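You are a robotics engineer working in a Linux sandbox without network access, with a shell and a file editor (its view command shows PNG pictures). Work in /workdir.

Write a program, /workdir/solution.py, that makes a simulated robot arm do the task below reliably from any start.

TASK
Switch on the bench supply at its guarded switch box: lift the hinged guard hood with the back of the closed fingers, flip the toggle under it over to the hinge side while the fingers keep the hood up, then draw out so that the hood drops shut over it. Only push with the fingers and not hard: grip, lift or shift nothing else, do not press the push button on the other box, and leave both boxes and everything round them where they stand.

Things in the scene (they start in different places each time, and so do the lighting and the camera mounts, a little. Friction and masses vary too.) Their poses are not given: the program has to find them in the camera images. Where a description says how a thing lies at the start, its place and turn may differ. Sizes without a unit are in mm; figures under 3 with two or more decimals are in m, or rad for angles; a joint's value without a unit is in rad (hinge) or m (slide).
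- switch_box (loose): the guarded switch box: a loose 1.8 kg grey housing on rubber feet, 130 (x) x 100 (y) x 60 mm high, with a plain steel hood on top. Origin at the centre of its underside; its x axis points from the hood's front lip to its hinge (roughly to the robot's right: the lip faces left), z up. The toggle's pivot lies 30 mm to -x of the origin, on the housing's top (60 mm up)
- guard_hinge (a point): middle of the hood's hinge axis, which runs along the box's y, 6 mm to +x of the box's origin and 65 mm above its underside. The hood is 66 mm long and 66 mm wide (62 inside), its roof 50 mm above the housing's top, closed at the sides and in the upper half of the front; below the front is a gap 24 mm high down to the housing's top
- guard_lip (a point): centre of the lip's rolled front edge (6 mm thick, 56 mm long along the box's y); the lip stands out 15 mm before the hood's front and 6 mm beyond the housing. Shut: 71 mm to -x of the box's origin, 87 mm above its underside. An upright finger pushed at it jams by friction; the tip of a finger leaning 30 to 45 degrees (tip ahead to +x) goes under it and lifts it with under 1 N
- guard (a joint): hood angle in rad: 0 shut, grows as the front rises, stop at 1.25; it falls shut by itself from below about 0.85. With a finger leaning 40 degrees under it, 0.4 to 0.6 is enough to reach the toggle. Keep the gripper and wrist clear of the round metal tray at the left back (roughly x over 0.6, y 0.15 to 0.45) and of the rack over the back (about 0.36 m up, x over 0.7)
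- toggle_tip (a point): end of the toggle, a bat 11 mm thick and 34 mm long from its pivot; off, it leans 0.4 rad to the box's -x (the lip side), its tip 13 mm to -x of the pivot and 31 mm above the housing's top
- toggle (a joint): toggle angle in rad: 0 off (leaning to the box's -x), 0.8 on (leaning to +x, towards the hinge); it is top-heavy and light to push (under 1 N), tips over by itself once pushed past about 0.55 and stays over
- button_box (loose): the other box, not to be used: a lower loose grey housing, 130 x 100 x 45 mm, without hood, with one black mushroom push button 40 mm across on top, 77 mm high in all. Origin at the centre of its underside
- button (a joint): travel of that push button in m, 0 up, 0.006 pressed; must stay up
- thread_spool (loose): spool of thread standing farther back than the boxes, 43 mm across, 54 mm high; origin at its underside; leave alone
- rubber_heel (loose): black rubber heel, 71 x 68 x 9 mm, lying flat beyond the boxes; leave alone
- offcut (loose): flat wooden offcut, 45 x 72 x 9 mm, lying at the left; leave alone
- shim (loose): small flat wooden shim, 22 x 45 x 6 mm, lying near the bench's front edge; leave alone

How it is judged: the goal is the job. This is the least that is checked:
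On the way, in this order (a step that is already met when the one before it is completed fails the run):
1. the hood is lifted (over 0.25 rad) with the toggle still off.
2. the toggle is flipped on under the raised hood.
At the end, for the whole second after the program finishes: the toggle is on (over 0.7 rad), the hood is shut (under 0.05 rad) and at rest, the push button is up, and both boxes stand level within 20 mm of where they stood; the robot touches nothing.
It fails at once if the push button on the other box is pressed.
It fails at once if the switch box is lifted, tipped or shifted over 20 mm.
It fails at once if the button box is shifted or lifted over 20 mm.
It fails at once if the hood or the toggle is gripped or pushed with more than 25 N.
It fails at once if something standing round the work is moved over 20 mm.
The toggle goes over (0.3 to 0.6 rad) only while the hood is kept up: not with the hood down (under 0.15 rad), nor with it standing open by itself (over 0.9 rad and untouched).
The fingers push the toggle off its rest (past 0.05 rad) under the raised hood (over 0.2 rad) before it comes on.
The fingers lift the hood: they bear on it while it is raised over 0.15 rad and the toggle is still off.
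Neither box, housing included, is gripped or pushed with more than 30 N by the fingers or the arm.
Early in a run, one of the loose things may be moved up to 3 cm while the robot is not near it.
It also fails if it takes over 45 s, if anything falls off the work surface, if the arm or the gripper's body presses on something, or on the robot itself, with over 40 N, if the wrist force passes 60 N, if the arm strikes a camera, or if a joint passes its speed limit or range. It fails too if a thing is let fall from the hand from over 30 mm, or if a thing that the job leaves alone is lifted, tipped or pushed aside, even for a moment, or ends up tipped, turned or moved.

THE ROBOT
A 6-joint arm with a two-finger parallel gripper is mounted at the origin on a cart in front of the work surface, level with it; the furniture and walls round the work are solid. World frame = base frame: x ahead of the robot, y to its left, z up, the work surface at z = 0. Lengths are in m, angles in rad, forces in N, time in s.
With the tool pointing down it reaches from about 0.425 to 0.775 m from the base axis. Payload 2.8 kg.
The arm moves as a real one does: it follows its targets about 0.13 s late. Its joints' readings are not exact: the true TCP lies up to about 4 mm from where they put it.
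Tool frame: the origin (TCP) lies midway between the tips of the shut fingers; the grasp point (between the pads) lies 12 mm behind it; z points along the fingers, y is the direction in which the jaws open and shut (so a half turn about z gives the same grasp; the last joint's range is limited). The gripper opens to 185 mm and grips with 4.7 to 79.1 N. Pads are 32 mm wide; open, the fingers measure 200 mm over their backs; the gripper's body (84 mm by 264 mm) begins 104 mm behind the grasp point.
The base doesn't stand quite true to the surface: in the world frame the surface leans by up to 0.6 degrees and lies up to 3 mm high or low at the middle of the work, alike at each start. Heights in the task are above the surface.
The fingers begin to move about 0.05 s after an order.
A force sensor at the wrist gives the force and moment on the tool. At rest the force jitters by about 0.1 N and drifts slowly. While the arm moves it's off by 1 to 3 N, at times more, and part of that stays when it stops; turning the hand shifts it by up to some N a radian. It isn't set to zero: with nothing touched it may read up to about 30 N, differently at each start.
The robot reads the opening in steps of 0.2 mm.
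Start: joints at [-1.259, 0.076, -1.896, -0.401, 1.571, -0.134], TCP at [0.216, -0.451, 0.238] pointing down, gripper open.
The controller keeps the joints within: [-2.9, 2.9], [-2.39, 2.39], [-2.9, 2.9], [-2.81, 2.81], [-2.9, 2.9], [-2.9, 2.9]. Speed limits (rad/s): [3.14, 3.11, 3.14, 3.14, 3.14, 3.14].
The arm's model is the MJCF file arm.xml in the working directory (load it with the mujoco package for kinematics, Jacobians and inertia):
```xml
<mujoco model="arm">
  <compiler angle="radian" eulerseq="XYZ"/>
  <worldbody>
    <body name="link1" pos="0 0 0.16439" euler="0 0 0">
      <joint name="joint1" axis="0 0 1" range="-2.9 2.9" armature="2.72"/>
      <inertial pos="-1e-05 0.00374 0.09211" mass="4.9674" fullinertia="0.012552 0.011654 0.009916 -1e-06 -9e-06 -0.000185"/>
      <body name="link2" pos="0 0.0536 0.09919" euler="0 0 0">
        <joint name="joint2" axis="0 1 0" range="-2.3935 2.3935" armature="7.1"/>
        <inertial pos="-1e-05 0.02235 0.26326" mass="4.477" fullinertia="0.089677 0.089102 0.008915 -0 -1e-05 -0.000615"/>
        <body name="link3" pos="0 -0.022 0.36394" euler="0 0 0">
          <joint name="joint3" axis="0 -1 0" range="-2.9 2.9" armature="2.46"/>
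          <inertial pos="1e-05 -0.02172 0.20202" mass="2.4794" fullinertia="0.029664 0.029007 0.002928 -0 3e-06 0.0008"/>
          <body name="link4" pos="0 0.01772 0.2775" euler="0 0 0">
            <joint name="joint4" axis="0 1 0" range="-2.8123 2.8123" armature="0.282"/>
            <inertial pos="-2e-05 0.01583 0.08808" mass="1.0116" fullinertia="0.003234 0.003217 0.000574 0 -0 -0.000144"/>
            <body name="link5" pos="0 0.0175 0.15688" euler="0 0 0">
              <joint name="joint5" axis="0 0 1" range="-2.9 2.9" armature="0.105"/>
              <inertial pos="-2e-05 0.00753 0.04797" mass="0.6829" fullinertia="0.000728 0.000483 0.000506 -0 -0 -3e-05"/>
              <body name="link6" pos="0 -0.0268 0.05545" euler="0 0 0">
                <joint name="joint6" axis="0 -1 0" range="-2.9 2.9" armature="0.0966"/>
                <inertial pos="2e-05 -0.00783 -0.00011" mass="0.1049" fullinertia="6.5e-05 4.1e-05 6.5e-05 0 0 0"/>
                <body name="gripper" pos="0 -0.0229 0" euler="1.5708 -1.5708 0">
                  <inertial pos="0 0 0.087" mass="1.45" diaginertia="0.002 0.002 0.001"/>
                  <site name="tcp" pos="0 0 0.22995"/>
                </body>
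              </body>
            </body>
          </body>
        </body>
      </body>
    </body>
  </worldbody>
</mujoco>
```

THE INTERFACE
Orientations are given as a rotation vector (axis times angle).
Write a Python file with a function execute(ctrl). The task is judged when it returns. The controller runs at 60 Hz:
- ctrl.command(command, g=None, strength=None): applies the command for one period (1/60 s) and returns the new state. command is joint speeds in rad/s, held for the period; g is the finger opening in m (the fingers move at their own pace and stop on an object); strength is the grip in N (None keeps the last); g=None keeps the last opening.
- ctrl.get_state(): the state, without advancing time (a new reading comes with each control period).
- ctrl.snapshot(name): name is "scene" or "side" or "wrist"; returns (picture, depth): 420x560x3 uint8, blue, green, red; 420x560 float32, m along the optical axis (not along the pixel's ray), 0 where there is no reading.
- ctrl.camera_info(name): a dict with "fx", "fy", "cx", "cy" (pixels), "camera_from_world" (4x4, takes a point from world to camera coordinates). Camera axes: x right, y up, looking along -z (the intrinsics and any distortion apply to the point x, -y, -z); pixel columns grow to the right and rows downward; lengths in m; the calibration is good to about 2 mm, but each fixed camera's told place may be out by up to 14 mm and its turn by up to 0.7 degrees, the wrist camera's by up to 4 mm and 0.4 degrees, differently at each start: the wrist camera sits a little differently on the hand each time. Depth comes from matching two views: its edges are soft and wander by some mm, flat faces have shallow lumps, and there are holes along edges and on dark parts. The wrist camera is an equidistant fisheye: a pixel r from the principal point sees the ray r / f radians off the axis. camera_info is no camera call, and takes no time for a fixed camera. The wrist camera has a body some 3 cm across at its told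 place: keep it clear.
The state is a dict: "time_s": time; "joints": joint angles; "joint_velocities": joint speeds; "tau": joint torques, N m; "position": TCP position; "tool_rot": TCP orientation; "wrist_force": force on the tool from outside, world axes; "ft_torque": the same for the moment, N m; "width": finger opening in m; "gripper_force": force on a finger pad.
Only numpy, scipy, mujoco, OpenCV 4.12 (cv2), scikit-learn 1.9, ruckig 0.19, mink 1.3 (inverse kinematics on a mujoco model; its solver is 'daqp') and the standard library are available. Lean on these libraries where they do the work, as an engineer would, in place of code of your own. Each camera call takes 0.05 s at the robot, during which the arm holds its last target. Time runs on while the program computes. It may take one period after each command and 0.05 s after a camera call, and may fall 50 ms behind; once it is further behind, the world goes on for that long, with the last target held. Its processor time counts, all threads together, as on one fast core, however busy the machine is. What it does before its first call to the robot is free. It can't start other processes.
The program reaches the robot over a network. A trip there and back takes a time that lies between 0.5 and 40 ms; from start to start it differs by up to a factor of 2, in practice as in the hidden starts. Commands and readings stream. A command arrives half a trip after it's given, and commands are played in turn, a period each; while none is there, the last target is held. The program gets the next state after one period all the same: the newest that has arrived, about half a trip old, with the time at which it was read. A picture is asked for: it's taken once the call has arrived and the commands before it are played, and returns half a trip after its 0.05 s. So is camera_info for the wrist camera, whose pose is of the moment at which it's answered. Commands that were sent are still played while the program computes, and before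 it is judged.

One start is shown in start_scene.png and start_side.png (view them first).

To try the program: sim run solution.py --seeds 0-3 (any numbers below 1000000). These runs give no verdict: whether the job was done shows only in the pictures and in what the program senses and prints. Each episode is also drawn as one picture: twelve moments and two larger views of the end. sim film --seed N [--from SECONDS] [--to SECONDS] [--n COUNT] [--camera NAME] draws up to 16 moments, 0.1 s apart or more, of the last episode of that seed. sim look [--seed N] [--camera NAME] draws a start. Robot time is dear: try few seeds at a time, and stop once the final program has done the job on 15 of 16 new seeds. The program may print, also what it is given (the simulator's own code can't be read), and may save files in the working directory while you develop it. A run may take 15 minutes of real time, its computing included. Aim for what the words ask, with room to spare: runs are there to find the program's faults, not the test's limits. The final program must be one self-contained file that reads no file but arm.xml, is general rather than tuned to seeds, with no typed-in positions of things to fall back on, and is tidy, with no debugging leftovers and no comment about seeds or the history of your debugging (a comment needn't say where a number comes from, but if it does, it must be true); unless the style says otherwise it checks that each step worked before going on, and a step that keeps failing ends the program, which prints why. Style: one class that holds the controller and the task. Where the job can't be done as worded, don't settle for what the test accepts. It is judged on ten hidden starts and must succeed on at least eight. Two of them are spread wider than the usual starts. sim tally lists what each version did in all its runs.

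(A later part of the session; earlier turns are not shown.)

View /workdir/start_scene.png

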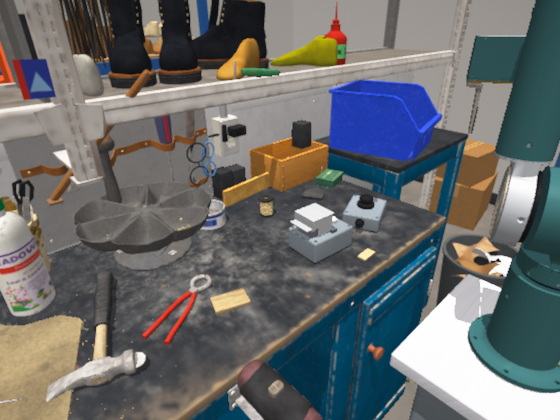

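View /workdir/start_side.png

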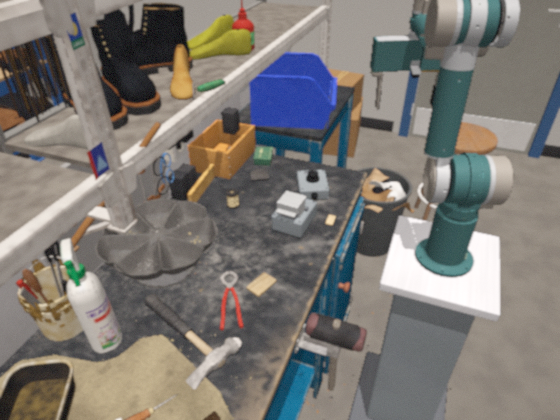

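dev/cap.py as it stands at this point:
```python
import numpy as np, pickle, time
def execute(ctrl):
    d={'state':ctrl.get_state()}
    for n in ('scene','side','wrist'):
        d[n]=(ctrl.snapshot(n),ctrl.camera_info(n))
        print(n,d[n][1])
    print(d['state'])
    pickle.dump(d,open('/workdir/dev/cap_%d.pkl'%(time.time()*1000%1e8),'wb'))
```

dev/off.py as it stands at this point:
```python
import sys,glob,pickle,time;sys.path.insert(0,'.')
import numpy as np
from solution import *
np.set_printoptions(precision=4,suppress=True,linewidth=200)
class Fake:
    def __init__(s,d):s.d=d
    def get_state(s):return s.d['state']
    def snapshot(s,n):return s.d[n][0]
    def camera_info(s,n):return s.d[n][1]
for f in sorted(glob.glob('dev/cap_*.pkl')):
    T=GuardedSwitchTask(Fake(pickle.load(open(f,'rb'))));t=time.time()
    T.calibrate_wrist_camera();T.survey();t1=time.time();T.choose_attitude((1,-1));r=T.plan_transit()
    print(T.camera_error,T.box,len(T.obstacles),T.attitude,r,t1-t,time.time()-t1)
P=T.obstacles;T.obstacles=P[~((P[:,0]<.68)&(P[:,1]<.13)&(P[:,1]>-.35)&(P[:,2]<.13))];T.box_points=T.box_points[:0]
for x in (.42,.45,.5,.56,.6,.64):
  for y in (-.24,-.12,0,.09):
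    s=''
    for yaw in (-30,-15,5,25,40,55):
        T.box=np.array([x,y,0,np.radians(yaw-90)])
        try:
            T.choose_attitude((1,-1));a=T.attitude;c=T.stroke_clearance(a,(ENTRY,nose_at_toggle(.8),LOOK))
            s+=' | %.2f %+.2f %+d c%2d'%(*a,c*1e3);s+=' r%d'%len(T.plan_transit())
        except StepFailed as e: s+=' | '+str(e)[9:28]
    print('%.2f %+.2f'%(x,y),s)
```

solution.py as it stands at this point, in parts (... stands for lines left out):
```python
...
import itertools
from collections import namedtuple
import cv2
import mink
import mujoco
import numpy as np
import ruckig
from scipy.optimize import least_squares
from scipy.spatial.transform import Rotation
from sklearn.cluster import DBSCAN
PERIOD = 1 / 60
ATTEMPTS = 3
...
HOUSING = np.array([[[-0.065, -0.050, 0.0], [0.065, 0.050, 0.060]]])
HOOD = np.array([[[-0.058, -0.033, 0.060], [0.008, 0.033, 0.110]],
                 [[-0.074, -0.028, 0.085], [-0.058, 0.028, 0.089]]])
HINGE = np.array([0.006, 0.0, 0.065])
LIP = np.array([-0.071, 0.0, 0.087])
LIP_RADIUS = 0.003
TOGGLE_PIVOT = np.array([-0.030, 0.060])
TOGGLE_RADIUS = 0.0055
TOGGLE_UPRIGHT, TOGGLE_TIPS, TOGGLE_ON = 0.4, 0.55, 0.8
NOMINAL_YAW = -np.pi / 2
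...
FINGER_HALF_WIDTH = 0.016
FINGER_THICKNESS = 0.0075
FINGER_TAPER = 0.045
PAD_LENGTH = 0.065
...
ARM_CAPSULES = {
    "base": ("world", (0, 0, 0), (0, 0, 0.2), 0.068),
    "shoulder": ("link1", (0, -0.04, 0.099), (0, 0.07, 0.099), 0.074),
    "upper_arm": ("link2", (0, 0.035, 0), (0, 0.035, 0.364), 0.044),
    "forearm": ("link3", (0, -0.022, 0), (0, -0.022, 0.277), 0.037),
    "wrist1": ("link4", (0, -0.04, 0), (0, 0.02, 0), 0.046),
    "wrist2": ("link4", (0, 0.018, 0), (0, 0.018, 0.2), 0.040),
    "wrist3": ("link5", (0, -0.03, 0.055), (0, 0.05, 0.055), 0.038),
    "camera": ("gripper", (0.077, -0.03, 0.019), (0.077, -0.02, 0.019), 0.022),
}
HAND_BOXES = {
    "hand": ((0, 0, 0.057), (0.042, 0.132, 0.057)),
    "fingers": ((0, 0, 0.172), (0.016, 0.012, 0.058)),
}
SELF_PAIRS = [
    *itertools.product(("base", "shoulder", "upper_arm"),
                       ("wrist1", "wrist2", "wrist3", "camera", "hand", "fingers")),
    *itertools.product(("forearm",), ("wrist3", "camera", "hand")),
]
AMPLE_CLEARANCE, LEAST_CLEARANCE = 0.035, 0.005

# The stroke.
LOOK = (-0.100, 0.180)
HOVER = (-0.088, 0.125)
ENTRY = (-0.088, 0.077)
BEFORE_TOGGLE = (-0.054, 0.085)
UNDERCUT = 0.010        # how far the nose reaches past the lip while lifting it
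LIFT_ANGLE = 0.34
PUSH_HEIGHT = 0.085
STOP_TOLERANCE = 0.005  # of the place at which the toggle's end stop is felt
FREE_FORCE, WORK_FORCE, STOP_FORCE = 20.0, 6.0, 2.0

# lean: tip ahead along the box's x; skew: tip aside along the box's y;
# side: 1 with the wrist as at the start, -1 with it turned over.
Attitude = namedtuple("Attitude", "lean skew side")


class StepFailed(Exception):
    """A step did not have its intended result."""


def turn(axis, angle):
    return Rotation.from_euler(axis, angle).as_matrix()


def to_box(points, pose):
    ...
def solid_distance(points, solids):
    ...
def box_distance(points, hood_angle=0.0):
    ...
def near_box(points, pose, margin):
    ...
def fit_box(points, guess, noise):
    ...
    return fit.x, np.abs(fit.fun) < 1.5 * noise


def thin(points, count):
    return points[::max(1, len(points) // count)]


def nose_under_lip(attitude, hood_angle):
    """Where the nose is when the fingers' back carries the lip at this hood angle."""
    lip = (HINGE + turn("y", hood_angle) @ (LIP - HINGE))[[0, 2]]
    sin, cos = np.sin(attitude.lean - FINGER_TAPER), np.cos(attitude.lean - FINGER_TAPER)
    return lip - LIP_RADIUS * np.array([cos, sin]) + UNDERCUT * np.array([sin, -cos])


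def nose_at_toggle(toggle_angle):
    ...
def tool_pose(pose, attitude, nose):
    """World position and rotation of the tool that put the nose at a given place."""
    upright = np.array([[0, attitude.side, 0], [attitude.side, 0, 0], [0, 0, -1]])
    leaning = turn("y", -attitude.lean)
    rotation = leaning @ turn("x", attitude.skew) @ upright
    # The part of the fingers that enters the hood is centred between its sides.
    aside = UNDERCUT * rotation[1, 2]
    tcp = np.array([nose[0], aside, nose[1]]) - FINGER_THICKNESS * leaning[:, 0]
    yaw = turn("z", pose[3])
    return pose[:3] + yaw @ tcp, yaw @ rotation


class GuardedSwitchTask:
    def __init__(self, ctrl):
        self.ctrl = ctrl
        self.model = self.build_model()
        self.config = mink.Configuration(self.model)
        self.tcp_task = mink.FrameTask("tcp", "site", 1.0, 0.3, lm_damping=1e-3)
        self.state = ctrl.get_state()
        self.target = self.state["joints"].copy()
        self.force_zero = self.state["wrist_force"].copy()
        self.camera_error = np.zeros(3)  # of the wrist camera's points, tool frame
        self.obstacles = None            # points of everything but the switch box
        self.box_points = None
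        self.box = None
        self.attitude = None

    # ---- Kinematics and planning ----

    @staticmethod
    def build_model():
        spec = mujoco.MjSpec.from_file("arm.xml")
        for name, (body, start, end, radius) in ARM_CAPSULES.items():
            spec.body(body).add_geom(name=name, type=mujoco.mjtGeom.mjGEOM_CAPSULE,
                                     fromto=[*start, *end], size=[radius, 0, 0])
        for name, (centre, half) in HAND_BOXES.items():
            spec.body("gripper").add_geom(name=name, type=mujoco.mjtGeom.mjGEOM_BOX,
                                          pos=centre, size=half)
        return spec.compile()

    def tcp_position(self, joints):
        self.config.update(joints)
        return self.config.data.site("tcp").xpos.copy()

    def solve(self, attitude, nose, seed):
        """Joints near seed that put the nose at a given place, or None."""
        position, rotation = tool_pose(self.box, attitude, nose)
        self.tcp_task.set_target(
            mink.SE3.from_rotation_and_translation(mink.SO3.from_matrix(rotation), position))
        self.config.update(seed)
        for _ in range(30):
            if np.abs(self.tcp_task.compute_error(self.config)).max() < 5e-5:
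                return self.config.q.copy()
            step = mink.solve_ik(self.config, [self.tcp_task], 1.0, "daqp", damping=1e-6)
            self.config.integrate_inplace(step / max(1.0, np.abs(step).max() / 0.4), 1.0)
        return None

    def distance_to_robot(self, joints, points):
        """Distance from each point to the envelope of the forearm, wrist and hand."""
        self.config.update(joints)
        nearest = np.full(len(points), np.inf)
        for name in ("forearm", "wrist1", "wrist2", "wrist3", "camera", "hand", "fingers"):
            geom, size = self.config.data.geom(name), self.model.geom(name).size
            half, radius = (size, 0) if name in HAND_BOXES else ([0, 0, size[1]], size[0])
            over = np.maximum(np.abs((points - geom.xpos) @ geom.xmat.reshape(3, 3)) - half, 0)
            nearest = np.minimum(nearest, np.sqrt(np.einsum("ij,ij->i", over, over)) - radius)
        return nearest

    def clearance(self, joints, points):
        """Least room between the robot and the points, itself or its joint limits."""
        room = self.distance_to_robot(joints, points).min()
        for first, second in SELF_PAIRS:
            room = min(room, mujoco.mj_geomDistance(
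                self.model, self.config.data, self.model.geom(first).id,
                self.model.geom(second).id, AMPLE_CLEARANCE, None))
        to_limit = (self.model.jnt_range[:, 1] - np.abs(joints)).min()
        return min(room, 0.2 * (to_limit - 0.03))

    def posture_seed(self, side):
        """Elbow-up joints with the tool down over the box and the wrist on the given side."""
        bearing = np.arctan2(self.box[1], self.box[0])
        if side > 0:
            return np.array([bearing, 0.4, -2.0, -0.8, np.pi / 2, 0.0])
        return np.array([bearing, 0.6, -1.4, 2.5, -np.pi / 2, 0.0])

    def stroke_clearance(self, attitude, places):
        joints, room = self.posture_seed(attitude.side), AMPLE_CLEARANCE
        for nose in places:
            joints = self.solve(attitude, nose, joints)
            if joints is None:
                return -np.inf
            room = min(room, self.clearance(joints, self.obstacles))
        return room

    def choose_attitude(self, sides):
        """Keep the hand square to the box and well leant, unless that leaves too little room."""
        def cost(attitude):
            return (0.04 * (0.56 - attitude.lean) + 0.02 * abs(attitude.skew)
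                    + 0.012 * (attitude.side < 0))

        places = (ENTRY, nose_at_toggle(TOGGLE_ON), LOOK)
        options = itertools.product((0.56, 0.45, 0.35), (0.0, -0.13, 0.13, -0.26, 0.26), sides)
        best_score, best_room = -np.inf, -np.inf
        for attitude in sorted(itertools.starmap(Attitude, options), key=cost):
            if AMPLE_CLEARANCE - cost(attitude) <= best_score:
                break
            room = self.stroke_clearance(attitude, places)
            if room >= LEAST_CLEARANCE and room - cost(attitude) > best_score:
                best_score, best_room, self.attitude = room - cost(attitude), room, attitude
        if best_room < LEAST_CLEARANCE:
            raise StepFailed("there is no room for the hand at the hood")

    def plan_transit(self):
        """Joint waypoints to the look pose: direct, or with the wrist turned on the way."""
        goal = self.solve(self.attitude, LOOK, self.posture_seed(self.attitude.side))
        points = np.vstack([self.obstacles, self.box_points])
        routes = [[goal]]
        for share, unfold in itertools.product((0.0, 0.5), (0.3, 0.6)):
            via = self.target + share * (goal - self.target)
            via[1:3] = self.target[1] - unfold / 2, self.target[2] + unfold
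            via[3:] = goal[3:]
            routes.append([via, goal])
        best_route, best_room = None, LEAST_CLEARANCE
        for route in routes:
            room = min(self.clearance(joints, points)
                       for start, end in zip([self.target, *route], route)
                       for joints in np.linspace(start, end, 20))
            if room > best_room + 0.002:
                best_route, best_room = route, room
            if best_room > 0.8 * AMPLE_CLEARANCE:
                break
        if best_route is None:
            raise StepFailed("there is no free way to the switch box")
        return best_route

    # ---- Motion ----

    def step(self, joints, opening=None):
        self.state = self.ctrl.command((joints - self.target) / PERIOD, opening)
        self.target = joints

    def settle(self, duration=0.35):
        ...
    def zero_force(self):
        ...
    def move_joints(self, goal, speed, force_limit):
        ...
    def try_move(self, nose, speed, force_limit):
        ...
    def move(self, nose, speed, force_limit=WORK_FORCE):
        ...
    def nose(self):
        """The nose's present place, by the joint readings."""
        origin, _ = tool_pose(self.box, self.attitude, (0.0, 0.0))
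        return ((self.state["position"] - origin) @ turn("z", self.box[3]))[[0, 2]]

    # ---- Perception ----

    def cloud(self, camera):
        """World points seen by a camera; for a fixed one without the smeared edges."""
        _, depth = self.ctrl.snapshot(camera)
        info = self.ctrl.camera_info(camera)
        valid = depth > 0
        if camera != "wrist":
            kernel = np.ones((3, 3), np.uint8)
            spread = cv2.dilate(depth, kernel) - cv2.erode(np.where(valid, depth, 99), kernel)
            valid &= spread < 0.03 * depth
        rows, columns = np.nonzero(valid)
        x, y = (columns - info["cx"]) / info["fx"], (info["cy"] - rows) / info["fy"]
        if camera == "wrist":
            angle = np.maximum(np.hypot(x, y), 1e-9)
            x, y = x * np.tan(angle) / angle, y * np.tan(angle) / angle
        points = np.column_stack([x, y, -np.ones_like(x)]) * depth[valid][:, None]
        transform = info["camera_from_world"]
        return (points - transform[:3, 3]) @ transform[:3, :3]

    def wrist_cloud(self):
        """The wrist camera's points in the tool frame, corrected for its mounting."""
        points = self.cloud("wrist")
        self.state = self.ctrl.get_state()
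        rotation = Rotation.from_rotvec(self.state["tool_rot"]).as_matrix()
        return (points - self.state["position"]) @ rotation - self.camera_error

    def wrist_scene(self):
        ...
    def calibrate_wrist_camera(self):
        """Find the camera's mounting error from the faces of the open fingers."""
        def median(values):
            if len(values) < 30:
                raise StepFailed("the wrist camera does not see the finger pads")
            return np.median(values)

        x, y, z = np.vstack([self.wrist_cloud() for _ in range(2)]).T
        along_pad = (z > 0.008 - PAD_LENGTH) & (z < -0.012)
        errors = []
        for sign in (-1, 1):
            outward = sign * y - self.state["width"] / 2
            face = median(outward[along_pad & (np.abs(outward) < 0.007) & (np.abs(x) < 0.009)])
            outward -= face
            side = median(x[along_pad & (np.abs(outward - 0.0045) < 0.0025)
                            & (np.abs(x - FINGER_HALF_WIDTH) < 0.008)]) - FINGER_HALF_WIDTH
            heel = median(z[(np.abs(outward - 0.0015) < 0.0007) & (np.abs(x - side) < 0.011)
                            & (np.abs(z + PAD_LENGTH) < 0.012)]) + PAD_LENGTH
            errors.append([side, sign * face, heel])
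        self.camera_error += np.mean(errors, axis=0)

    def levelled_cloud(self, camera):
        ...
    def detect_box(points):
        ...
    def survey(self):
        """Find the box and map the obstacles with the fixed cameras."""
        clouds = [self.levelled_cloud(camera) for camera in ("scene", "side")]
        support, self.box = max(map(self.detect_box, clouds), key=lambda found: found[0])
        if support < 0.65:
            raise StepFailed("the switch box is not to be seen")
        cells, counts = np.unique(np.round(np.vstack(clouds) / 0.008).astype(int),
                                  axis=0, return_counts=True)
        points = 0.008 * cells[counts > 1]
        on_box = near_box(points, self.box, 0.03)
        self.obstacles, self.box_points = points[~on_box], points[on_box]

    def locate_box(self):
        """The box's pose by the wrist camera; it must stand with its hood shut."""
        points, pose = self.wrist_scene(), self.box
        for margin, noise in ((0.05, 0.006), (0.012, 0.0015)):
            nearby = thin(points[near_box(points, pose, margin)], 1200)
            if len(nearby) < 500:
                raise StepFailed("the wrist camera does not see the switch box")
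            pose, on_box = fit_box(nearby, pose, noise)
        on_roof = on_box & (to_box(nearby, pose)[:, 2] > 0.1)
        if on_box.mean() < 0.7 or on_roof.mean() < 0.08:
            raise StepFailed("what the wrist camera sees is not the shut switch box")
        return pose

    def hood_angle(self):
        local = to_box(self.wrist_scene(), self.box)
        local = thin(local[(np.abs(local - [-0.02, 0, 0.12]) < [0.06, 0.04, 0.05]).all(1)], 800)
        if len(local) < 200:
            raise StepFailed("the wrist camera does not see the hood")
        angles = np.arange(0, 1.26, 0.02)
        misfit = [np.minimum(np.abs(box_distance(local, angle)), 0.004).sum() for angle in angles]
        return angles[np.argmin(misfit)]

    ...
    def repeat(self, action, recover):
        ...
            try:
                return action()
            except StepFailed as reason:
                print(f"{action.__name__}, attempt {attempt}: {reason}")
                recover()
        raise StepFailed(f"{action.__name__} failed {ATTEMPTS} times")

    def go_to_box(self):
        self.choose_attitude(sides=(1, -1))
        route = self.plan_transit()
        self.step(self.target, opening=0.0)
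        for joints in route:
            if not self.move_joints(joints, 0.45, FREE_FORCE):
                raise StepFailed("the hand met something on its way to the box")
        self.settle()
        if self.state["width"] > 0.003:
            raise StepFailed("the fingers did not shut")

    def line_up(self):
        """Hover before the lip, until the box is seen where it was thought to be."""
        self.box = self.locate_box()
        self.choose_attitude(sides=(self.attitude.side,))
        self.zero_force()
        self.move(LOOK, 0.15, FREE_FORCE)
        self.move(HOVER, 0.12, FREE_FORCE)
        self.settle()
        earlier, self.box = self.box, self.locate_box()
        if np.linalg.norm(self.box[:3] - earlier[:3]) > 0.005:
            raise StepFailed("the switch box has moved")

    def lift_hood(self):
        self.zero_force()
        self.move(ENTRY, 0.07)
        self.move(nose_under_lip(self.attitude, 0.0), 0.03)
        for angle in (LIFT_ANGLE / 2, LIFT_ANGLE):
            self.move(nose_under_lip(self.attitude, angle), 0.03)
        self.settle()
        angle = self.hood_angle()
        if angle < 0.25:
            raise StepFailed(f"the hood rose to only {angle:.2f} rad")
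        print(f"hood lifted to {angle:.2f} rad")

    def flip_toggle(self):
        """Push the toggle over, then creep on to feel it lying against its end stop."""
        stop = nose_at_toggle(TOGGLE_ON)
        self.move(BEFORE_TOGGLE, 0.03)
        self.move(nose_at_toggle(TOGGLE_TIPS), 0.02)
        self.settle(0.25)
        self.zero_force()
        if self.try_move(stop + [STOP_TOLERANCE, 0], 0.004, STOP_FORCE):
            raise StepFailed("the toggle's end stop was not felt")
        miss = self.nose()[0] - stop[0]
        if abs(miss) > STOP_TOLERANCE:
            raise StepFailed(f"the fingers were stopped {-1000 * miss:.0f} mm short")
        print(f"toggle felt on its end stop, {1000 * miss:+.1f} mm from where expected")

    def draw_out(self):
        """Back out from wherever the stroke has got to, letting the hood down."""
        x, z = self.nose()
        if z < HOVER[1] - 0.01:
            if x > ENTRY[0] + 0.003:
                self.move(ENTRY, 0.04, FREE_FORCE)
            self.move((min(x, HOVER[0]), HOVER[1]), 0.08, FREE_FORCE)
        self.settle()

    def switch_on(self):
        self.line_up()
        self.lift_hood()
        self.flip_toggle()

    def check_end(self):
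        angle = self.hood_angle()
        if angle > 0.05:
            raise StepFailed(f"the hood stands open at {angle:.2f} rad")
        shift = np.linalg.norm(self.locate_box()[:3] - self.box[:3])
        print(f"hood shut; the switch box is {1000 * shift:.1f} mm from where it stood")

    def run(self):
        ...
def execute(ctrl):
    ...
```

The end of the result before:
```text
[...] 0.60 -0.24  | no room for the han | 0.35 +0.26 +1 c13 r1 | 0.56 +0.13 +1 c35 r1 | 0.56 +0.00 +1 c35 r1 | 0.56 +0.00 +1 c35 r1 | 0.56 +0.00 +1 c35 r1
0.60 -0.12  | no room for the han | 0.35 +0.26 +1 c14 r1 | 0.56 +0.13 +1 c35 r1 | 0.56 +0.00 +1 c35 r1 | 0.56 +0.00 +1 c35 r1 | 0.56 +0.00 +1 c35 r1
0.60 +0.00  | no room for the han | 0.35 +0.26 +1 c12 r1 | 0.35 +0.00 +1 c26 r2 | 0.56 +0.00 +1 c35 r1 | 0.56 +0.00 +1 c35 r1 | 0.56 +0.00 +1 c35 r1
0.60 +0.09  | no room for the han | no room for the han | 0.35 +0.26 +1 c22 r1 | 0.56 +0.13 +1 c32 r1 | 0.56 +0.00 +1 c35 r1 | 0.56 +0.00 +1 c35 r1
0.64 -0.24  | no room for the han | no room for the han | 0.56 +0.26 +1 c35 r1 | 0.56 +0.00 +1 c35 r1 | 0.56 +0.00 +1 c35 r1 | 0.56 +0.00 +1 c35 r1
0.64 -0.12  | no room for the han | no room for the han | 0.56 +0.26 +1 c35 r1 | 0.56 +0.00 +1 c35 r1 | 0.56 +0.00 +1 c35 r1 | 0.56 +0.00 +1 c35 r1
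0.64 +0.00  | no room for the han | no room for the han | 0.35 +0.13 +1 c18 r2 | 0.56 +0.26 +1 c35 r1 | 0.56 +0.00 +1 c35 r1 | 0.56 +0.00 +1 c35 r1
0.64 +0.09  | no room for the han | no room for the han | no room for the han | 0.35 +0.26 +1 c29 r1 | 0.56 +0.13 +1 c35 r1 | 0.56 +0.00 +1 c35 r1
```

```bash
cd /workdir; mkdir -p dev/old; sim run dev/cap.py --seeds 11 >/dev/null; sim run dev/cap.py --seeds 15 >/dev/null;  sim run dev/cap.py --seeds 12 >/dev/null; cat > dev/off2.py <<'E'
exec(open('dev/off.py').read().split("for x in (.42")[0])
import solution
def parts(q):
    T.config.update(q);o={}
    for name in ("wrist2", "wrist3", "camera", "hand", "fingers"):
        geom, size = T.config.data.geom(name), T.model.geom(name).size
        half, radius = (size, 0) if name in HAND_BOXES else ([0, 0, size[1]], size[0])
        d=np.linalg.norm(np.maximum(np.abs((T.obstacles - geom.xpos) @ geom.xmat.reshape(3, 3)) - half, 0),axis=1)-radius
        if d.min()<.035:o[name]=(int(d.min()*1e3),T.obstacles[d.argmin()].round(2).tolist())
    return o
for b in ((.6,-.12,-15),(.6,0,-25),(.56,.09,-20),(.62,.07,-15)):
  T.box=np.array([b[0],b[1],0,np.radians(b[2]-90)]);print(b)
  for a in (Attitude(.35,.26,1),Attitude(.35,.4,1),Attitude(.26,.26,1)):
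    for n in (ENTRY,HOVER,LOOK):
        q=T.solve(a,n,T.posture_seed(1));print('  ',a[:2],n,round(q[5],2),parts(q))
E
OMP_NUM_THREADS=1 python3 dev/off2.py
```

```text
[-0.     -0.0006 -0.0052] [ 0.4481 -0.1765  0.0003 -1.0939] 13021 Attitude(lean=0.56, skew=-0.26, side=1) [array([ 0.0267,  0.0415, -2.4433, -0.9041,  0.9593, -0.3719])] 0.5559494495391846 0.09226512908935547
[-0.0024  0.0003 -0.0049] [ 0.5189 -0.0352 -0.0003 -1.6729] 14039 Attitude(lean=0.35, skew=0.26, side=1) [array([ 0.2138,  0.301 , -2.144 , -1.0287,  1.1649,  0.2379])] 0.5372142791748047 0.17514371871948242
[-0.0019 -0.0032 -0.0039] [ 0.5667 -0.1386 -0.0005 -1.0113] 13742 Attitude(lean=0.56, skew=0.0, side=1) [array([ 0.0245,  0.3548, -2.4007, -1.494 ,  1.0962, -0.6104])] 0.49997901916503906 0.05283474922180176
[-0.0034  0.0001 -0.002 ] [ 0.5897  0.0729 -0.0008 -1.1949] 14095 Attitude(lean=0.56, skew=0.26, side=1) [array([ 0.4435,  0.4725, -2.1361, -1.3024,  1.0127, -0.0837])] 0.39084339141845703 0.10034394264221191
[-0.0035  0.0008 -0.0023] [ 0.5848  0.0135 -0.001  -1.8676] 13721 Attitude(lean=0.35, skew=0.26, side=1) [array([ 0.2633,  0.5088, -1.6804, -0.6644,  1.1403,  0.5039])] 0.3581843376159668 0.6234903335571289
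[-0.     -0.0043 -0.0056] [ 0.4513  0.0103 -0.0003 -1.8884] 14423 Attitude(lean=0.35, skew=0.13, side=1) [array([ 0.2898,  0.2332, -1.9531, -0.5217,  1.2098,  0.6015])] 0.5182578563690186 0.17172884941101074
[ 0.0007 -0.001  -0.0057] [ 0.4573  0.1123 -0.0004 -0.845 ] 13472 Attitude(lean=0.56, skew=0.0, side=1) [array([ 0.6501,  0.0985, -2.4071, -0.9821,  1.0125, -0.0893])] 0.42638707160949707 0.0536799430847168
(0.6, -0.12, -15)
   (0.35, 0.26) (-0.088, 0.077) 0.2 {}
   (0.35, 0.26) (-0.088, 0.125) 0.2 {'camera': (17, [0.71, 0.07, 0.33])}
   (0.35, 0.26) (-0.1, 0.18) 0.22 {'camera': (14, [0.71, 0.08, 0.37])}
   (0.35, 0.4) (-0.088, 0.077) 0.15 {}
   (0.35, 0.4) (-0.088, 0.125) 0.15 {}
   (0.35, 0.4) (-0.1, 0.18) 0.18 {}
   (0.26, 0.26) (-0.088, 0.077) 0.18 {}
   (0.26, 0.26) (-0.088, 0.125) 0.18 {'camera': (21, [0.71, 0.05, 0.33])}
   (0.26, 0.26) (-0.1, 0.18) 0.2 {'camera': (21, [0.71, 0.05, 0.38])}
(0.6, 0, -25)
   (0.35, 0.26) (-0.088, 0.077) 0.6 {'camera': (29, [0.71, 0.16, 0.33]), 'hand': (17, [0.66, 0.25, 0.11])}
   (0.35, 0.26) (-0.088, 0.125) 0.6 {'camera': (-12, [0.71, 0.17, 0.33]), 'hand': (24, [0.71, 0.24, 0.33])}
   (0.35, 0.26) (-0.1, 0.18) 0.61 {'camera': (-12, [0.71, 0.18, 0.37]), 'hand': (0, [0.71, 0.26, 0.33])}
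   (0.35, 0.4) (-0.088, 0.077) 0.57 {'hand': (12, [0.62, 0.23, 0.11])}
   (0.35, 0.4) (-0.088, 0.125) 0.57 {'camera': (12, [0.71, 0.18, 0.33])}
   (0.35, 0.4) (-0.1, 0.18) 0.59 {'camera': (8, [0.71, 0.19, 0.37]), 'hand': (18, [0.71, 0.29, 0.33])}
   (0.26, 0.26) (-0.088, 0.077) 0.57 {'camera': (23, [0.71, 0.14, 0.33]), 'hand': (31, [0.66, 0.25, 0.11])}
   (0.26, 0.26) (-0.088, 0.125) 0.57 {'camera': (-6, [0.71, 0.15, 0.33]), 'hand': (15, [0.71, 0.26, 0.33])}
   (0.26, 0.26) (-0.1, 0.18) 0.59 {'camera': (-1, [0.72, 0.17, 0.38]), 'hand': (0, [0.71, 0.26, 0.33])}
(0.56, 0.09, -20)
   (0.35, 0.26) (-0.088, 0.077) 0.68 {'hand': (12, [0.58, 0.35, 0.11]), 'fingers': (15, [0.62, 0.22, 0.11])}
   (0.35, 0.26) (-0.088, 0.125) 0.68 {'fingers': (27, [0.62, 0.21, 0.11])}
   (0.35, 0.26) (-0.1, 0.18) 0.7 {'camera': (24, [0.69, 0.27, 0.41])}
   (0.35, 0.4) (-0.088, 0.077) 0.66 {'hand': (4, [0.58, 0.35, 0.11]), 'fingers': (17, [0.62, 0.22, 0.11])}
   (0.35, 0.4) (-0.088, 0.125) 0.66 {'fingers': (27, [0.62, 0.21, 0.11])}
   (0.35, 0.4) (-0.1, 0.18) 0.68 {}
   (0.26, 0.26) (-0.088, 0.077) 0.65 {'hand': (26, [0.6, 0.33, 0.12]), 'fingers': (19, [0.62, 0.21, 0.11])}
   (0.26, 0.26) (-0.088, 0.125) 0.65 {'fingers': (27, [0.62, 0.21, 0.11])}
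   (0.26, 0.26) (-0.1, 0.18) 0.67 {'camera': (24, [0.69, 0.27, 0.41])}
(0.62, 0.07, -15)
   (0.35, 0.26) (-0.088, 0.077) 0.53 {'camera': (32, [0.71, 0.25, 0.33]), 'hand': (13, [0.62, 0.33, 0.11]), 'fingers': (11, [0.63, 0.21, 0.12])}
   (0.35, 0.26) (-0.088, 0.125) 0.53 {'camera': (-2, [0.71, 0.26, 0.33]), 'hand': (30, [0.7, 0.38, 0.31]), 'fingers': (13, [0.67, 0.18, 0.11])}
   (0.35, 0.26) (-0.1, 0.18) 0.54 {'camera': (-3, [0.71, 0.27, 0.37]), 'hand': (14, [0.7, 0.37, 0.32])}
   (0.35, 0.4) (-0.088, 0.077) 0.49 {'hand': (3, [0.61, 0.33, 0.11]), 'fingers': (11, [0.63, 0.21, 0.12])}
   (0.35, 0.4) (-0.088, 0.125) 0.49 {'camera': (25, [0.71, 0.26, 0.33]), 'fingers': (14, [0.67, 0.18, 0.11])}
   (0.35, 0.4) (-0.1, 0.18) 0.51 {'camera': (13, [0.69, 0.27, 0.41])}
   (0.26, 0.26) (-0.088, 0.077) 0.5 {'camera': (27, [0.71, 0.23, 0.33]), 'hand': (26, [0.6, 0.33, 0.12]), 'fingers': (14, [0.67, 0.18, 0.11])}
   (0.26, 0.26) (-0.088, 0.125) 0.5 {'camera': (1, [0.71, 0.24, 0.33]), 'hand': (33, [0.7, 0.37, 0.32]), 'fingers': (15, [0.67, 0.18, 0.11])}
   (0.26, 0.26) (-0.1, 0.18) 0.52 {'camera': (3, [0.7, 0.27, 0.4]), 'hand': (20, [0.7, 0.36, 0.35])}
```

```bash
cd /workdir; cat > dev/ed.py <<'E'
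s=open('solution.py').read()
def between(a,b,new):
    global s
    i=s.index(a);j=s.index(b,i);s=s[:i]+new+s[j:]
def rep(a,b):
    global s
    assert s.count(a)==1,a
    s=s.replace(a,b)
rep("LOOK = (-0.100, 0.180)\nHOVER = (-0.088, 0.125)\n","LOOK = (-0.095, 0.165)\n")
rep("0.035, 0.005","0.035, 0.003")
rep('''Attitude = namedtuple("Attitude", "lean skew side")
''','''Attitude = namedtuple("Attitude", "lean skew side")
SQUARE = Attitude(0.56, 0.0, 1)
LEANS = (0.56, 0.45, 0.36, 0.29)
STROKE_SKEWS = 0.12 * np.arange(-3, 4)
LOOK_SKEWS = 0.12 * np.arange(-5, 6)
''')
rep('''        self.attitude = None
''','''        self.attitude = SQUARE           # for the stroke
        self.look_joints = None
''')
between("    def stroke_clearance","    # ---- Motion",'''    def path_clearance(self, waypoints, points, samples):
        return min(self.clearance(joints, points)
                   for start, end in zip(waypoints, waypoints[1:])
                   for joints in np.linspace(start, end, samples))

    def pose_clearance(self, attitude, places):
        joints, room = self.posture_seed(attitude.side), AMPLE_CLEARANCE
        for nose in places:
            joints = self.solve(attitude, nose, joints)
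            if joints is None:
                return -np.inf
            room = min(room, self.clearance(joints, self.obstacles))
            if room < LEAST_CLEARANCE:
                break
        return room

    def choose_attitude(self, places, preferred, skews, sides):
        """The attitude that best trades room at the places against nearness to the preferred."""
        def cost(attitude):
            return (0.04 * abs(attitude.lean - preferred.lean)
                    + 0.025 * abs(attitude.skew - preferred.skew)
                    + 0.014 * (attitude.side != preferred.side))

        best, best_score = None, -np.inf
        options = itertools.starmap(Attitude, itertools.product(LEANS, skews, sides))
        for attitude in sorted(options, key=cost):
            if AMPLE_CLEARANCE - cost(attitude) <= best_score:
                break
            room = self.pose_clearance(attitude, places)
            if room >= LEAST_CLEARANCE and room - cost(attitude) > best_score:
                best, best_score = attitude, room - cost(attitude)
        if best is None:
            raise StepFailed("there is no room for the hand at the hood")
        return best

    def plan_stroke(self, sides):
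        """Choose the hand's attitude for the stroke, and a pose above it to look from."""
        places = (ENTRY, nose_under_lip(SQUARE, LIFT_ANGLE), nose_at_toggle(TOGGLE_ON))
        self.attitude = self.choose_attitude(places, SQUARE, STROKE_SKEWS, sides)
        look = self.choose_attitude([LOOK], self.attitude, LOOK_SKEWS, [self.attitude.side])
        self.look_joints = self.solve(look, LOOK, self.posture_seed(look.side))

    def plan_transit(self):
        """Joint waypoints to the look pose: direct, or with the arm drawn back on the way."""
        goal, points = self.look_joints, np.vstack([self.obstacles, self.box_points])
        routes = [[goal]] + [[goal + [0, -back, -fold, 0, 0, 0], goal]
                             for back, fold in ((0.15, 0.1), (0.3, 0.2), (0.3, 0.0), (0.5, 0.2))]
        best, best_room = None, LEAST_CLEARANCE
        for route in routes:
            room = self.path_clearance([self.target, *route], points, 20)
            if room > best_room:
                best, best_room = route, room + 0.003
            if best_room > 0.9 * AMPLE_CLEARANCE:
                break
        if best is None:
            raise StepFailed("there is no free way to the switch box")
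        return best

''')
rep('''    def cloud(self, camera):
        """World points seen by a camera; for a fixed one without the smeared edges."""''','''    def cloud(self, camera, trim_edges=True):
        """World points seen by a camera, by default without those smeared across edges."""''')
rep('''        if camera != "wrist":
            kernel''','''        if trim_edges:
            kernel''')
rep('''    def wrist_cloud(self):''','''    def wrist_cloud(self, trim_edges=True):''')
rep('''self.cloud("wrist")''','''self.cloud("wrist", trim_edges)''')
rep("self.wrist_cloud() for _","self.wrist_cloud(trim_edges=False) for _")
rep('''def nose_under_lip''','''def voxels(points, size=0.008):
    """Centres of the grid cells that hold more than one point."""
    span = (512, 512, 512)
    cells = np.ravel_multi_index(np.round(points / size).astype(int).T + 256, span, mode="clip")
    cells, counts = np.unique(cells, return_counts=True)
    return size * (np.column_stack(np.unravel_index(cells[counts > 1], span)) - 256)


def nose_under_lip''')
between("        cells, counts = np.unique(np.round","        on_box = near_box","        points = voxels(np.vstack(clouds))\n")
rep('''    def locate_box(self):
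        """The box's pose by the wrist camera; it must stand with its hood shut."""
        points, pose = self.wrist_scene(), self.box''','''    def locate_box(self, points):
        """The box's pose in the wrist camera's points; it must stand with its hood shut."""
        pose = self.box''')
rep('''    def hood_angle(self):
        local = to_box(self.wrist_scene(), self.box)''','''    def hood_angle(self, points):
        local = to_box(points, self.box)''')
between("    def go_to_box","    def lift_hood",'''    def travel(self, joints, speed):
        if not self.move_joints(joints, speed, FREE_FORCE):
            raise StepFailed("the hand met something on its way")

    def go_to_box(self):
        self.plan_stroke(sides=(1, -1))
        route = self.plan_transit()
        self.step(self.target, opening=0.0)
        for joints in route:
            self.travel(joints, 0.45)
        self.settle()
        if self.state["width"] > 0.003:
            raise StepFailed("the fingers did not shut")

    def line_up(self):
        """Find the box from above, come down before its lip and find it again from there."""
        points = self.wrist_scene()
        self.box = self.locate_box(points)
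        close = np.linalg.norm(points - self.box[:3], axis=1) < 0.45
        points = voxels(points[close & (points[:, 2] > self.box[2] + 0.03)])
        points = np.vstack([self.obstacles, points])
        self.obstacles = points[~near_box(points, self.box, 0.02)]
        self.plan_stroke(sides=[self.attitude.side])
        entry = self.solve(self.attitude, ENTRY, self.look_joints)
        if entry is None or self.path_clearance([self.look_joints, entry], self.obstacles, 6) < 0:
            raise StepFailed("there is no free way down to the lip")
        self.travel(self.look_joints, 0.15)
        self.zero_force()
        self.move(ENTRY, 0.08)
        self.settle()
        earlier, self.box = self.box, self.locate_box(self.wrist_scene())
        if np.linalg.norm(self.box[:3] - earlier[:3]) > 0.006:
            raise StepFailed("the switch box has moved")

''')
rep("self.move(ENTRY, 0.07)","self.move(ENTRY, 0.03)")
rep('''        angle = self.hood_angle()
        if angle < 0.25''','''        angle = self.hood_angle(self.wrist_scene())
        if angle < 0.25''')
between("        x, z = self.nose()","        self.settle()\n\n    def switch_on",'''        x, z = self.nose()
        if x > ENTRY[0] + 0.006 and z < HOOD[0, 1, 2]:
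            self.move(ENTRY, 0.04, FREE_FORCE)
        self.travel(self.look_joints, 0.1)
''')
rep('''        angle = self.hood_angle()
        if angle > 0.05''','''        points = self.wrist_scene()
        angle = self.hood_angle(points)
        if angle > 0.05''')
rep("self.locate_box()[:3]","self.locate_box(points)[:3]")
open('solution.py','w').write(s)
s=open('dev/off.py').read()
s=s.replace("T.choose_attitude((1,-1))","T.plan_stroke((1,-1))").replace("T.stroke_clearance(a,(ENTRY,nose_at_toggle(.8),LOOK))","T.pose_clearance(a,(ENTRY,nose_under_lip(a,.34),nose_at_toggle(.8)))").replace("s+=' r%d'%len(T.plan_transit())","r=T.plan_transit();s+=' r%d %2d %2d'%(len(r),1e3*T.path_clearance([T.target,*r],T.obstacles,20),1e3*T.path_clearance([r[-1],T.solve(a,ENTRY,r[-1])],T.obstacles,6))").replace("(-.24,-.12,0,.09)","(-.24,-.12,0,.06,.12)").replace(".6,.64",".6,.63").replace("(-30,-15","(-28,-17")
open('dev/off.py','w').write(s)
E
python3 dev/ed.py; OMP_NUM_THREADS=1 python3 dev/off.py
cat > dev/mk.sh <<'E'
cat solution.py > dev/logged.py
cat >> dev/logged.py <<'F'

import pickle, time as _t
class Logged(GuardedSwitchTask):
    log=[]; phase='-'; pics=[]
    def step(self,j,opening=None):
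        super().step(j,opening); s=self.state
        self.log.append((self.phase,s['time_s'],*(self.nose() if self.box is not None else (0,0)),*((s['wrist_force']-self.force_zero)@turn('z',self.box[3] if self.box is not None else 0))))
    def plan_stroke(self,sides):
        super().plan_stroke(FORCE or sides); a=self.attitude
        print('t%.1f'%self.state['time_s'],self.box.round(4),'yaw %.0f'%(np.degrees(self.box[3])+90),np.round(a,2),'room %.0f'%(1e3*self.pose_clearance(a,(ENTRY,nose_under_lip(a,.34),nose_at_toggle(.8)))))
for n in ('go_to_box','line_up','lift_hood','flip_toggle','draw_out'):
    def w(self,n=n):
        self.phase=n; return getattr(GuardedSwitchTask,n)(self)
    setattr(Logged,n,w)
def execute(ctrl):
    T=Logged(ctrl);T.run();print('cam',T.camera_error.round(4),T.box.round(4))
    L=np.array([l[1:] for l in T.log]);ph=np.array([l[0] for l in T.log])
    print({n:round(float(np.linalg.norm(L[ph==n,3:],axis=1).max()),1) for n in dict.fromkeys(ph.tolist())})
    pickle.dump(T.log,open('/workdir/dev/log_%d_%d.pkl'%(T.box[0]*1e3,T.box[1]*1e3),'wb'))
F
echo "FORCE=${1:-None}" >> dev/logged.py
E
```

```text
[-0.     -0.0006 -0.0052] [ 0.4481 -0.1765  0.0003 -1.0939] 13021 Attitude(lean=0.56, skew=np.float64(-0.24), side=1) [array([ 0.0111,  0.1089, -2.4987, -1.0603,  0.967 , -0.4037])] 0.4959852695465088 0.07913827896118164
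[-0.0024  0.0003 -0.0049] [ 0.5189 -0.0352 -0.0003 -1.6729] 14039 Attitude(lean=0.29, skew=np.float64(0.0), side=1) [array([ 0.1449,  0.325 , -1.8715, -0.5528,  1.2898,  0.2574])] 0.5004210472106934 0.18623971939086914
[-0.0019 -0.0032 -0.0039] [ 0.5667 -0.1386 -0.0005 -1.0113] 13742 Attitude(lean=0.56, skew=np.float64(0.0), side=1) [array([ 0.0146,  0.4194, -2.411 , -1.5738,  1.0993, -0.621 ])] 0.35510778427124023 0.06699442863464355
[-0.0034  0.0001 -0.002 ] [ 0.5897  0.0729 -0.0008 -1.1949] 14095 Attitude(lean=0.56, skew=np.float64(0.24), side=1) [array([ 0.4346,  0.5065, -2.1332, -1.3153,  1.0133, -0.0815])] 0.3259274959564209 0.10491394996643066
[-0.0035  0.0008 -0.0023] [ 0.5848  0.0135 -0.001  -1.8676] 13721 Attitude(lean=0.36, skew=np.float64(0.0), side=1) [array([ 0.2785,  0.3885, -1.925 , -0.9246,  1.0835,  0.4763]), array([ 0.2785,  0.5385, -1.825 , -0.9246,  1.0835,  0.4763])] 0.3472135066986084 0.3845696449279785
[-0.     -0.0043 -0.0056] [ 0.4513  0.0103 -0.0003 -1.8884] 14423 Attitude(lean=0.29, skew=np.float64(0.0), side=1) [array([ 0.2222,  0.2621, -1.8902, -0.4294,  1.323 ,  0.5588])] 0.41907215118408203 0.15157651901245117
[ 0.0007 -0.001  -0.0057] [ 0.4573  0.1123 -0.0004 -0.845 ] 13472 Attitude(lean=0.56, skew=np.float64(0.0), side=1) [array([ 0.638 ,  0.1553, -2.4407, -1.0801,  1.0132, -0.1035])] 0.3982863426208496 0.056395530700683594
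0.42 -0.24  | 0.56 +0.00 +1 c35 r1 35 35 | 0.56 +0.00 +1 c35 r1 35 35 | 0.56 +0.00 +1 c35 r1 35 35 | 0.56 -0.36 +1 c35 r1 35 35 | 0.56 +0.00 -1 c35 r1 35 35 | 0.56 +0.00 -1 c35 r1 35 35
0.42 -0.12  | 0.56 +0.00 +1 c35 r1 35 35 | 0.56 +0.00 +1 c35 r1 35 35 | 0.56 +0.00 +1 c35 r1 35 35 | 0.56 -0.24 +1 c35 r1 35 35 | 0.56 +0.00 -1 c35 r1 30 30 | 0.56 +0.00 -1 c35 r1 24 24
0.42 +0.00  | 0.36 +0.00 +1 c35 r1 35 35 | 0.56 +0.00 +1 c35 r1 35 35 | 0.56 +0.00 +1 c35 r1 35 35 | 0.56 +0.00 +1 c32 r1 35 35 | 0.56 -0.24 +1 c35 r1 35 35 | 0.56 +0.00 -1 c35 r1 25 25
0.42 +0.06  | 0.29 +0.00 +1 c35 r1 35 35 | 0.56 +0.00 +1 c35 r1 35 35 | 0.56 +0.00 +1 c35 r1 35 35 | 0.56 +0.00 +1 c35 r1 35 35 | 0.56 -0.12 +1 c35 r1 35 35 | 0.56 -0.36 +1 c35 r1 35 35
0.42 +0.12  | 0.29 +0.12 +1 c35 r1 35 35 | 0.56 +0.00 +1 c35 r1 35 35 | 0.56 +0.00 +1 c35 r1 35 35 | 0.56 +0.00 +1 c35 r1 35 35 | 0.56 +0.00 +1 c35 r1 35 35 | 0.56 -0.24 +1 c35 r1 35 35
0.45 -0.24  | 0.56 +0.00 +1 c35 r1 35 35 | 0.56 +0.00 +1 c35 r1 35 35 | 0.56 +0.00 +1 c35 r1 35 35 | 0.56 -0.24 +1 c35 r1 35 35 | 0.45 -0.36 +1 c35 r1 35 35 | 0.56 +0.00 -1 c35 r1 35 35
0.45 -0.12  | 0.56 +0.00 +1 c35 r1 35 35 | 0.56 +0.00 +1 c35 r1 35 35 | 0.56 +0.00 +1 c35 r1 35 35 | 0.56 -0.12 +1 c35 r1 35 35 | 0.56 -0.36 +1 c35 r1 35 35 | 0.56 +0.00 -1 c35 r1 33 33
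0.45 +0.00  | 0.29 +0.00 +1 c35 r1 35 35 | 0.56 +0.24 +1 c35 r1 35 35 | 0.56 +0.00 +1 c35 r1 35 35 | 0.56 +0.00 +1 c35 r1 35 35 | 0.56 -0.24 +1 c35 r1 35 35 | 0.56 -0.36 +1 c32 r1 35 32
0.45 +0.06  | 0.29 +0.00 +1 c35 r1 35 35 | 0.56 +0.24 +1 c35 r1 35 35 | 0.56 +0.00 +1 c35 r1 35 35 | 0.56 +0.00 +1 c35 r1 35 35 | 0.56 +0.00 +1 c33 r1 35 33 | 0.56 -0.24 +1 c35 r1 35 35
0.45 +0.12  | 0.29 +0.12 +1 c32 r1 35 32 | 0.56 +0.24 +1 c32 r1 35 32 | 0.56 +0.00 +1 c35 r1 35 35 | 0.56 +0.00 +1 c35 r1 35 35 | 0.56 +0.00 +1 c35 r1 35 35 | 0.56 -0.12 +1 c35 r1 35 35
0.50 -0.24  | 0.56 +0.00 +1 c35 r1 35 35 | 0.56 +0.00 +1 c35 r1 35 35 | 0.56 +0.00 +1 c35 r1 35 35 | 0.56 +0.00 +1 c35 r1 35 35 | 0.56 -0.12 +1 c35 r1 35 35 | 0.29 +0.00 +1 c35 r1 35 35
0.50 -0.12  | 0.56 +0.00 +1 c35 r1 35 35 | 0.56 +0.00 +1 c35 r1 35 35 | 0.56 +0.00 +1 c35 r1 35 35 | 0.56 +0.00 +1 c35 r1 35 35 | 0.56 -0.12 +1 c34 r1 35 34 | 0.45 -0.36 +1 c35 r1 35 35
0.50 +0.00  | 0.29 +0.12 +1 c32 r1 35 32 | 0.29 +0.00 +1 c35 r1 35 35 | 0.56 +0.00 +1 c35 r1 35 35 | 0.56 +0.00 +1 c35 r1 35 35 | 0.56 +0.00 +1 c35 r1 35 35 | 0.56 -0.24 +1 c35 r1 35 35
0.50 +0.06  | 0.29 +0.00 +1 c32 r2 32 31 | 0.29 +0.00 +1 c33 r1 35 33 | 0.56 +0.00 +1 c35 r1 35 35 | 0.56 +0.00 +1 c35 r1 35 35 | 0.56 +0.00 +1 c35 r1 35 35 | 0.56 -0.12 +1 c35 r1 35 35
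0.50 +0.12  | 0.29 +0.00 +1 c32 r2 35 32 | 0.29 +0.00 +1 c34 r2 35 34 | 0.56 +0.00 +1 c35 r1 35 35 | 0.56 +0.00 +1 c35 r1 35 35 | 0.56 +0.00 +1 c35 r1 35 35 | 0.56 +0.00 +1 c35 r1 35 35
0.56 -0.24  | 0.56 +0.24 +1 c35 r1 35 26 | 0.56 +0.00 +1 c35 r1 32 23 | 0.56 +0.00 +1 c35 r1 35 35 | 0.56 +0.00 +1 c35 r1 35 35 | 0.56 +0.00 +1 c35 r1 35 35 | 0.56 -0.12 +1 c35 r1 35 35
0.56 -0.12  | 0.45 +0.24 +1 c35 r1 35 28 | 0.45 +0.00 +1 c35 r1 35 21 | 0.56 +0.00 +1 c35 r1 35 35 | 0.56 +0.00 +1 c35 r1 35 35 | 0.56 +0.00 +1 c35 r1 35 35 | 0.56 -0.12 +1 c35 r1 35 35
0.56 +0.00  | 0.36 +0.12 +1 c21 r2 35 11 | 0.29 +0.12 +1 c30 r1 35 30 | 0.56 +0.36 +1 c35 r1 35 35 | 0.56 +0.00 +1 c35 r1 35 35 | 0.56 +0.00 +1 c35 r1 35 35 | 0.56 +0.00 +1 c35 r1 35 35
0.56 +0.06  | 0.36 +0.12 +1 c20 r2 35 11 | 0.29 +0.00 +1 c26 r2 35 22 | 0.56 +0.36 +1 c34 r1 35 35 | 0.56 +0.00 +1 c35 r1 35 35 | 0.56 +0.00 +1 c35 r1 35 35 | 0.56 +0.00 +1 c35 r1 35 35
0.56 +0.12  | no room for the han | no room for the han | 0.56 +0.36 +1 c33 r1 35 24 | 0.56 +0.00 +1 c35 r1 35 35 | 0.56 +0.00 +1 c35 r1 35 35 | 0.56 +0.00 +1 c35 r1 35 35
0.60 -0.24  | 0.56 +0.36 +1 c34 r1 35 12 | 0.56 +0.12 +1 c32 r1 35 19 | 0.56 +0.00 +1 c35 r1 33 33 | 0.56 +0.00 +1 c35 r1 35 35 | 0.56 +0.00 +1 c35 r1 35 35 | 0.56 +0.00 +1 c35 r1 35 35
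0.60 -0.12  | 0.45 +0.36 +1 c23 r1 29 14 | 0.45 +0.36 +1 c33 r1 35 33 | 0.56 +0.00 +1 c35 r1 30 33 | 0.56 +0.00 +1 c35 r1 35 35 | 0.56 +0.00 +1 c35 r1 35 35 | 0.56 +0.00 +1 c35 r1 35 35
0.60 +0.00  | 0.29 +0.36 +1 c19 r2 30 18 | 0.29 +0.24 +1 c24 r1 32 25 | 0.29 +0.00 +1 c35 r1 35 35 | 0.56 +0.00 +1 c35 r1 35 35 | 0.56 +0.00 +1 c35 r1 35 35 | 0.56 +0.00 +1 c35 r1 35 35
0.60 +0.06  | 0.29 +0.36 +1 c15 r2 35 15 | 0.29 +0.24 +1 c20 r2 35 20 | 0.29 +0.00 +1 c28 r2 35 28 | 0.56 +0.12 +1 c35 r1 35 35 | 0.56 +0.00 +1 c35 r1 35 35 | 0.56 +0.00 +1 c35 r1 35 35
0.60 +0.12  | no room for the han | no room for the han | 0.45 +0.36 +1 c 4 r1 33  0 | 0.56 +0.24 +1 c35 r1 35 26 | 0.56 +0.00 +1 c35 r1 35 35 | 0.56 +0.00 +1 c35 r1 35 35
0.63 -0.24  | 0.56 +0.36 +1 c22 r1 13 -10 | 0.56 +0.36 +1 c33 r1 33 25 | 0.56 +0.00 +1 c35 r1 35 35 | 0.56 +0.00 +1 c35 r1 35 35 | 0.56 +0.00 +1 c35 r1 35 35 | 0.56 +0.00 +1 c35 r1 35 35
0.63 -0.12  | 0.45 +0.36 +1 c14 r2 13 -12 | 0.45 +0.36 +1 c24 r1 28 23 | 0.56 +0.12 +1 c35 r1 35 35 | 0.56 +0.00 +1 c35 r1 35 35 | 0.56 +0.00 +1 c35 r1 35 35 | 0.56 +0.00 +1 c35 r1 35 35
0.63 +0.00  | 0.36 +0.36 +1 c 4 r2 13 -8 | 0.29 +0.36 +1 c18 r2 35 21 | 0.29 +0.24 +1 c33 r1 32 33 | 0.56 +0.12 +1 c35 r1 35 35 | 0.56 +0.00 +1 c35 r1 35 35 | 0.56 +0.00 +1 c35 r1 35 35
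0.63 +0.06  | no room for the han | 0.29 +0.12 +1 c 3 r2 35 -2 | 0.29 +0.12 +1 c25 r2 35 25 | 0.56 +0.36 +1 c35 r1 35 35 | 0.56 +0.00 +1 c35 r1 35 35 | 0.56 +0.00 +1 c35 r1 35 35
0.63 +0.12  | no room for the han | no room for the han | no room for the han | 0.56 +0.36 +1 c14 r1 35  1 | 0.56 +0.12 +1 c35 r1 35 29 | 0.56 +0.00 +1 c35 r1 35 35
```

```bash
cd /workdir; cat > dev/ed2.py <<'E'
exec(open('dev/ed.py').read().split('rep("LOOK')[0])
between("    def pose_clearance","        def cost",'''    def stroke_clearance(self, attitude):
        joints, room = self.posture_seed(attitude.side), AMPLE_CLEARANCE
        for nose in (ENTRY, nose_under_lip(attitude, LIFT_ANGLE), nose_at_toggle(TOGGLE_ON)):
            joints = self.solve(attitude, nose, joints)
            if joints is None:
                return -np.inf
            room = min(room, self.clearance(joints, self.obstacles))
            if room < LEAST_CLEARANCE:
                break
        return room

    @staticmethod
    def choose_attitude(clearance, preferred, skews, sides):
        """The attitude that best trades clearance against nearness to the preferred one."""
''')
rep("room = self.pose_clearance(attitude, places)","room = clearance(attitude)")
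between("        places = (ENTRY","    def plan_transit",'''        self.attitude = self.choose_attitude(self.stroke_clearance, SQUARE, STROKE_SKEWS, sides)
        entry = self.solve(self.attitude, ENTRY, self.posture_seed(self.attitude.side))

        def descent_clearance(attitude):
            look = self.solve(attitude, LOOK, entry)
            if look is None:
                return -np.inf
            return self.path_clearance([look, entry], self.obstacles, 5)

        look = self.choose_attitude(descent_clearance, self.attitude, LOOK_SKEWS,
                                    [self.attitude.side])
        self.look_joints = self.solve(look, LOOK, entry)

''')
between("        entry = self.solve(self.attitude, ENTRY, self.look_joints)","        self.travel(self.look_joints, 0.15)","")
open('solution.py','w').write(s)
E
python3 dev/ed2.py; sed -i 's/pose_clearance(a,(ENTRY,nose_under_lip(a,.34),nose_at_toggle(.8)))/stroke_clearance(a)/' dev/off.py dev/mk.sh; sh dev/mk.sh; sim run dev/logged.py --seeds 0-1
```

```text
seed 0: ran (34.93 s, 1.34 s of it while the program computed)
  peaks (forces smoothed over 0.04 s; joint_speed as a share of its limit): {'wrist_N': 8.89, 'joint_speed': 0.33}
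  printed:
    t0.1 [ 5.1900e-01 -3.5100e-02 -2.0000e-04 -1.6839e+00] yaw -6 [0.29 0.12 1.  ] room 35
    t3.1 [ 0.5283 -0.0302 -0.0018 -1.6708] yaw -6 [0.29 0.24 1.  ] room 35
    hood lifted to 0.34 rad
    switch_on, attempt 1: the hand met resistance with its nose at [-0.059  0.1  ]
    t12.0 [ 5.2800e-01 -3.3000e-02 -1.4000e-03 -1.6615e+00] yaw -5 [0.29 0.12 1.  ] room 33
    hood lifted to 0.34 rad
    switch_on, attempt 2: the hand met resistance with its nose at [-0.059  0.098]
    t20.9 [ 5.2770e-01 -3.7400e-02 -1.5000e-03 -1.6348e+00] yaw -4 [0.56 0.36 1.  ] room 33
    hood lifted to 0.34 rad
    toggle felt on its end stop, -3.5 mm from where expected
    hood shut; the switch box is 1.5 mm from where it stood
    the supply is switched on
    cam [-0.0023  0.0004 -0.0049] [ 5.2540e-01 -3.7800e-02 -1.1000e-03 -1.6347e+00]
    {'go_to_box': 4.1, 'line_up': 2.1, 'lift_hood': 3.4, 'flip_toggle': 7.1, 'draw_out': 12.9}
seed 1: ran (16.9 s, 0.77 s of it while the program computed)
  peaks (forces smoothed over 0.04 s; joint_speed as a share of its limit): {'wrist_N': 4.09, 'joint_speed': 0.36}
  printed:
    t0.1 [ 5.6680e-01 -1.3910e-01 -2.0000e-04 -1.0091e+00] yaw 32 [0.56 0.   1.  ] room 35
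    t2.9 [ 0.5535 -0.1434 -0.0013 -1.0147] yaw 32 [0.56 0.   1.  ] room 35
    hood lifted to 0.36 rad
    toggle felt on its end stop, -0.9 mm from where expected
    hood shut; the switch box is 1.8 mm from where it stood
    the supply is switched on
    cam [-0.0019 -0.0032 -0.0037] [ 5.5500e-01 -1.4250e-01 -9.0000e-04 -1.0076e+00]
    {'go_to_box': 5.5, 'line_up': 2.4, 'lift_hood': 5.0, 'flip_toggle': 2.3, 'draw_out': 3.6}
seed 0 drawn, picture: /workdir/pics/film_11_0.png
seed 1 drawn, picture: /workdir/pics/film_11_1.png
2 run
```

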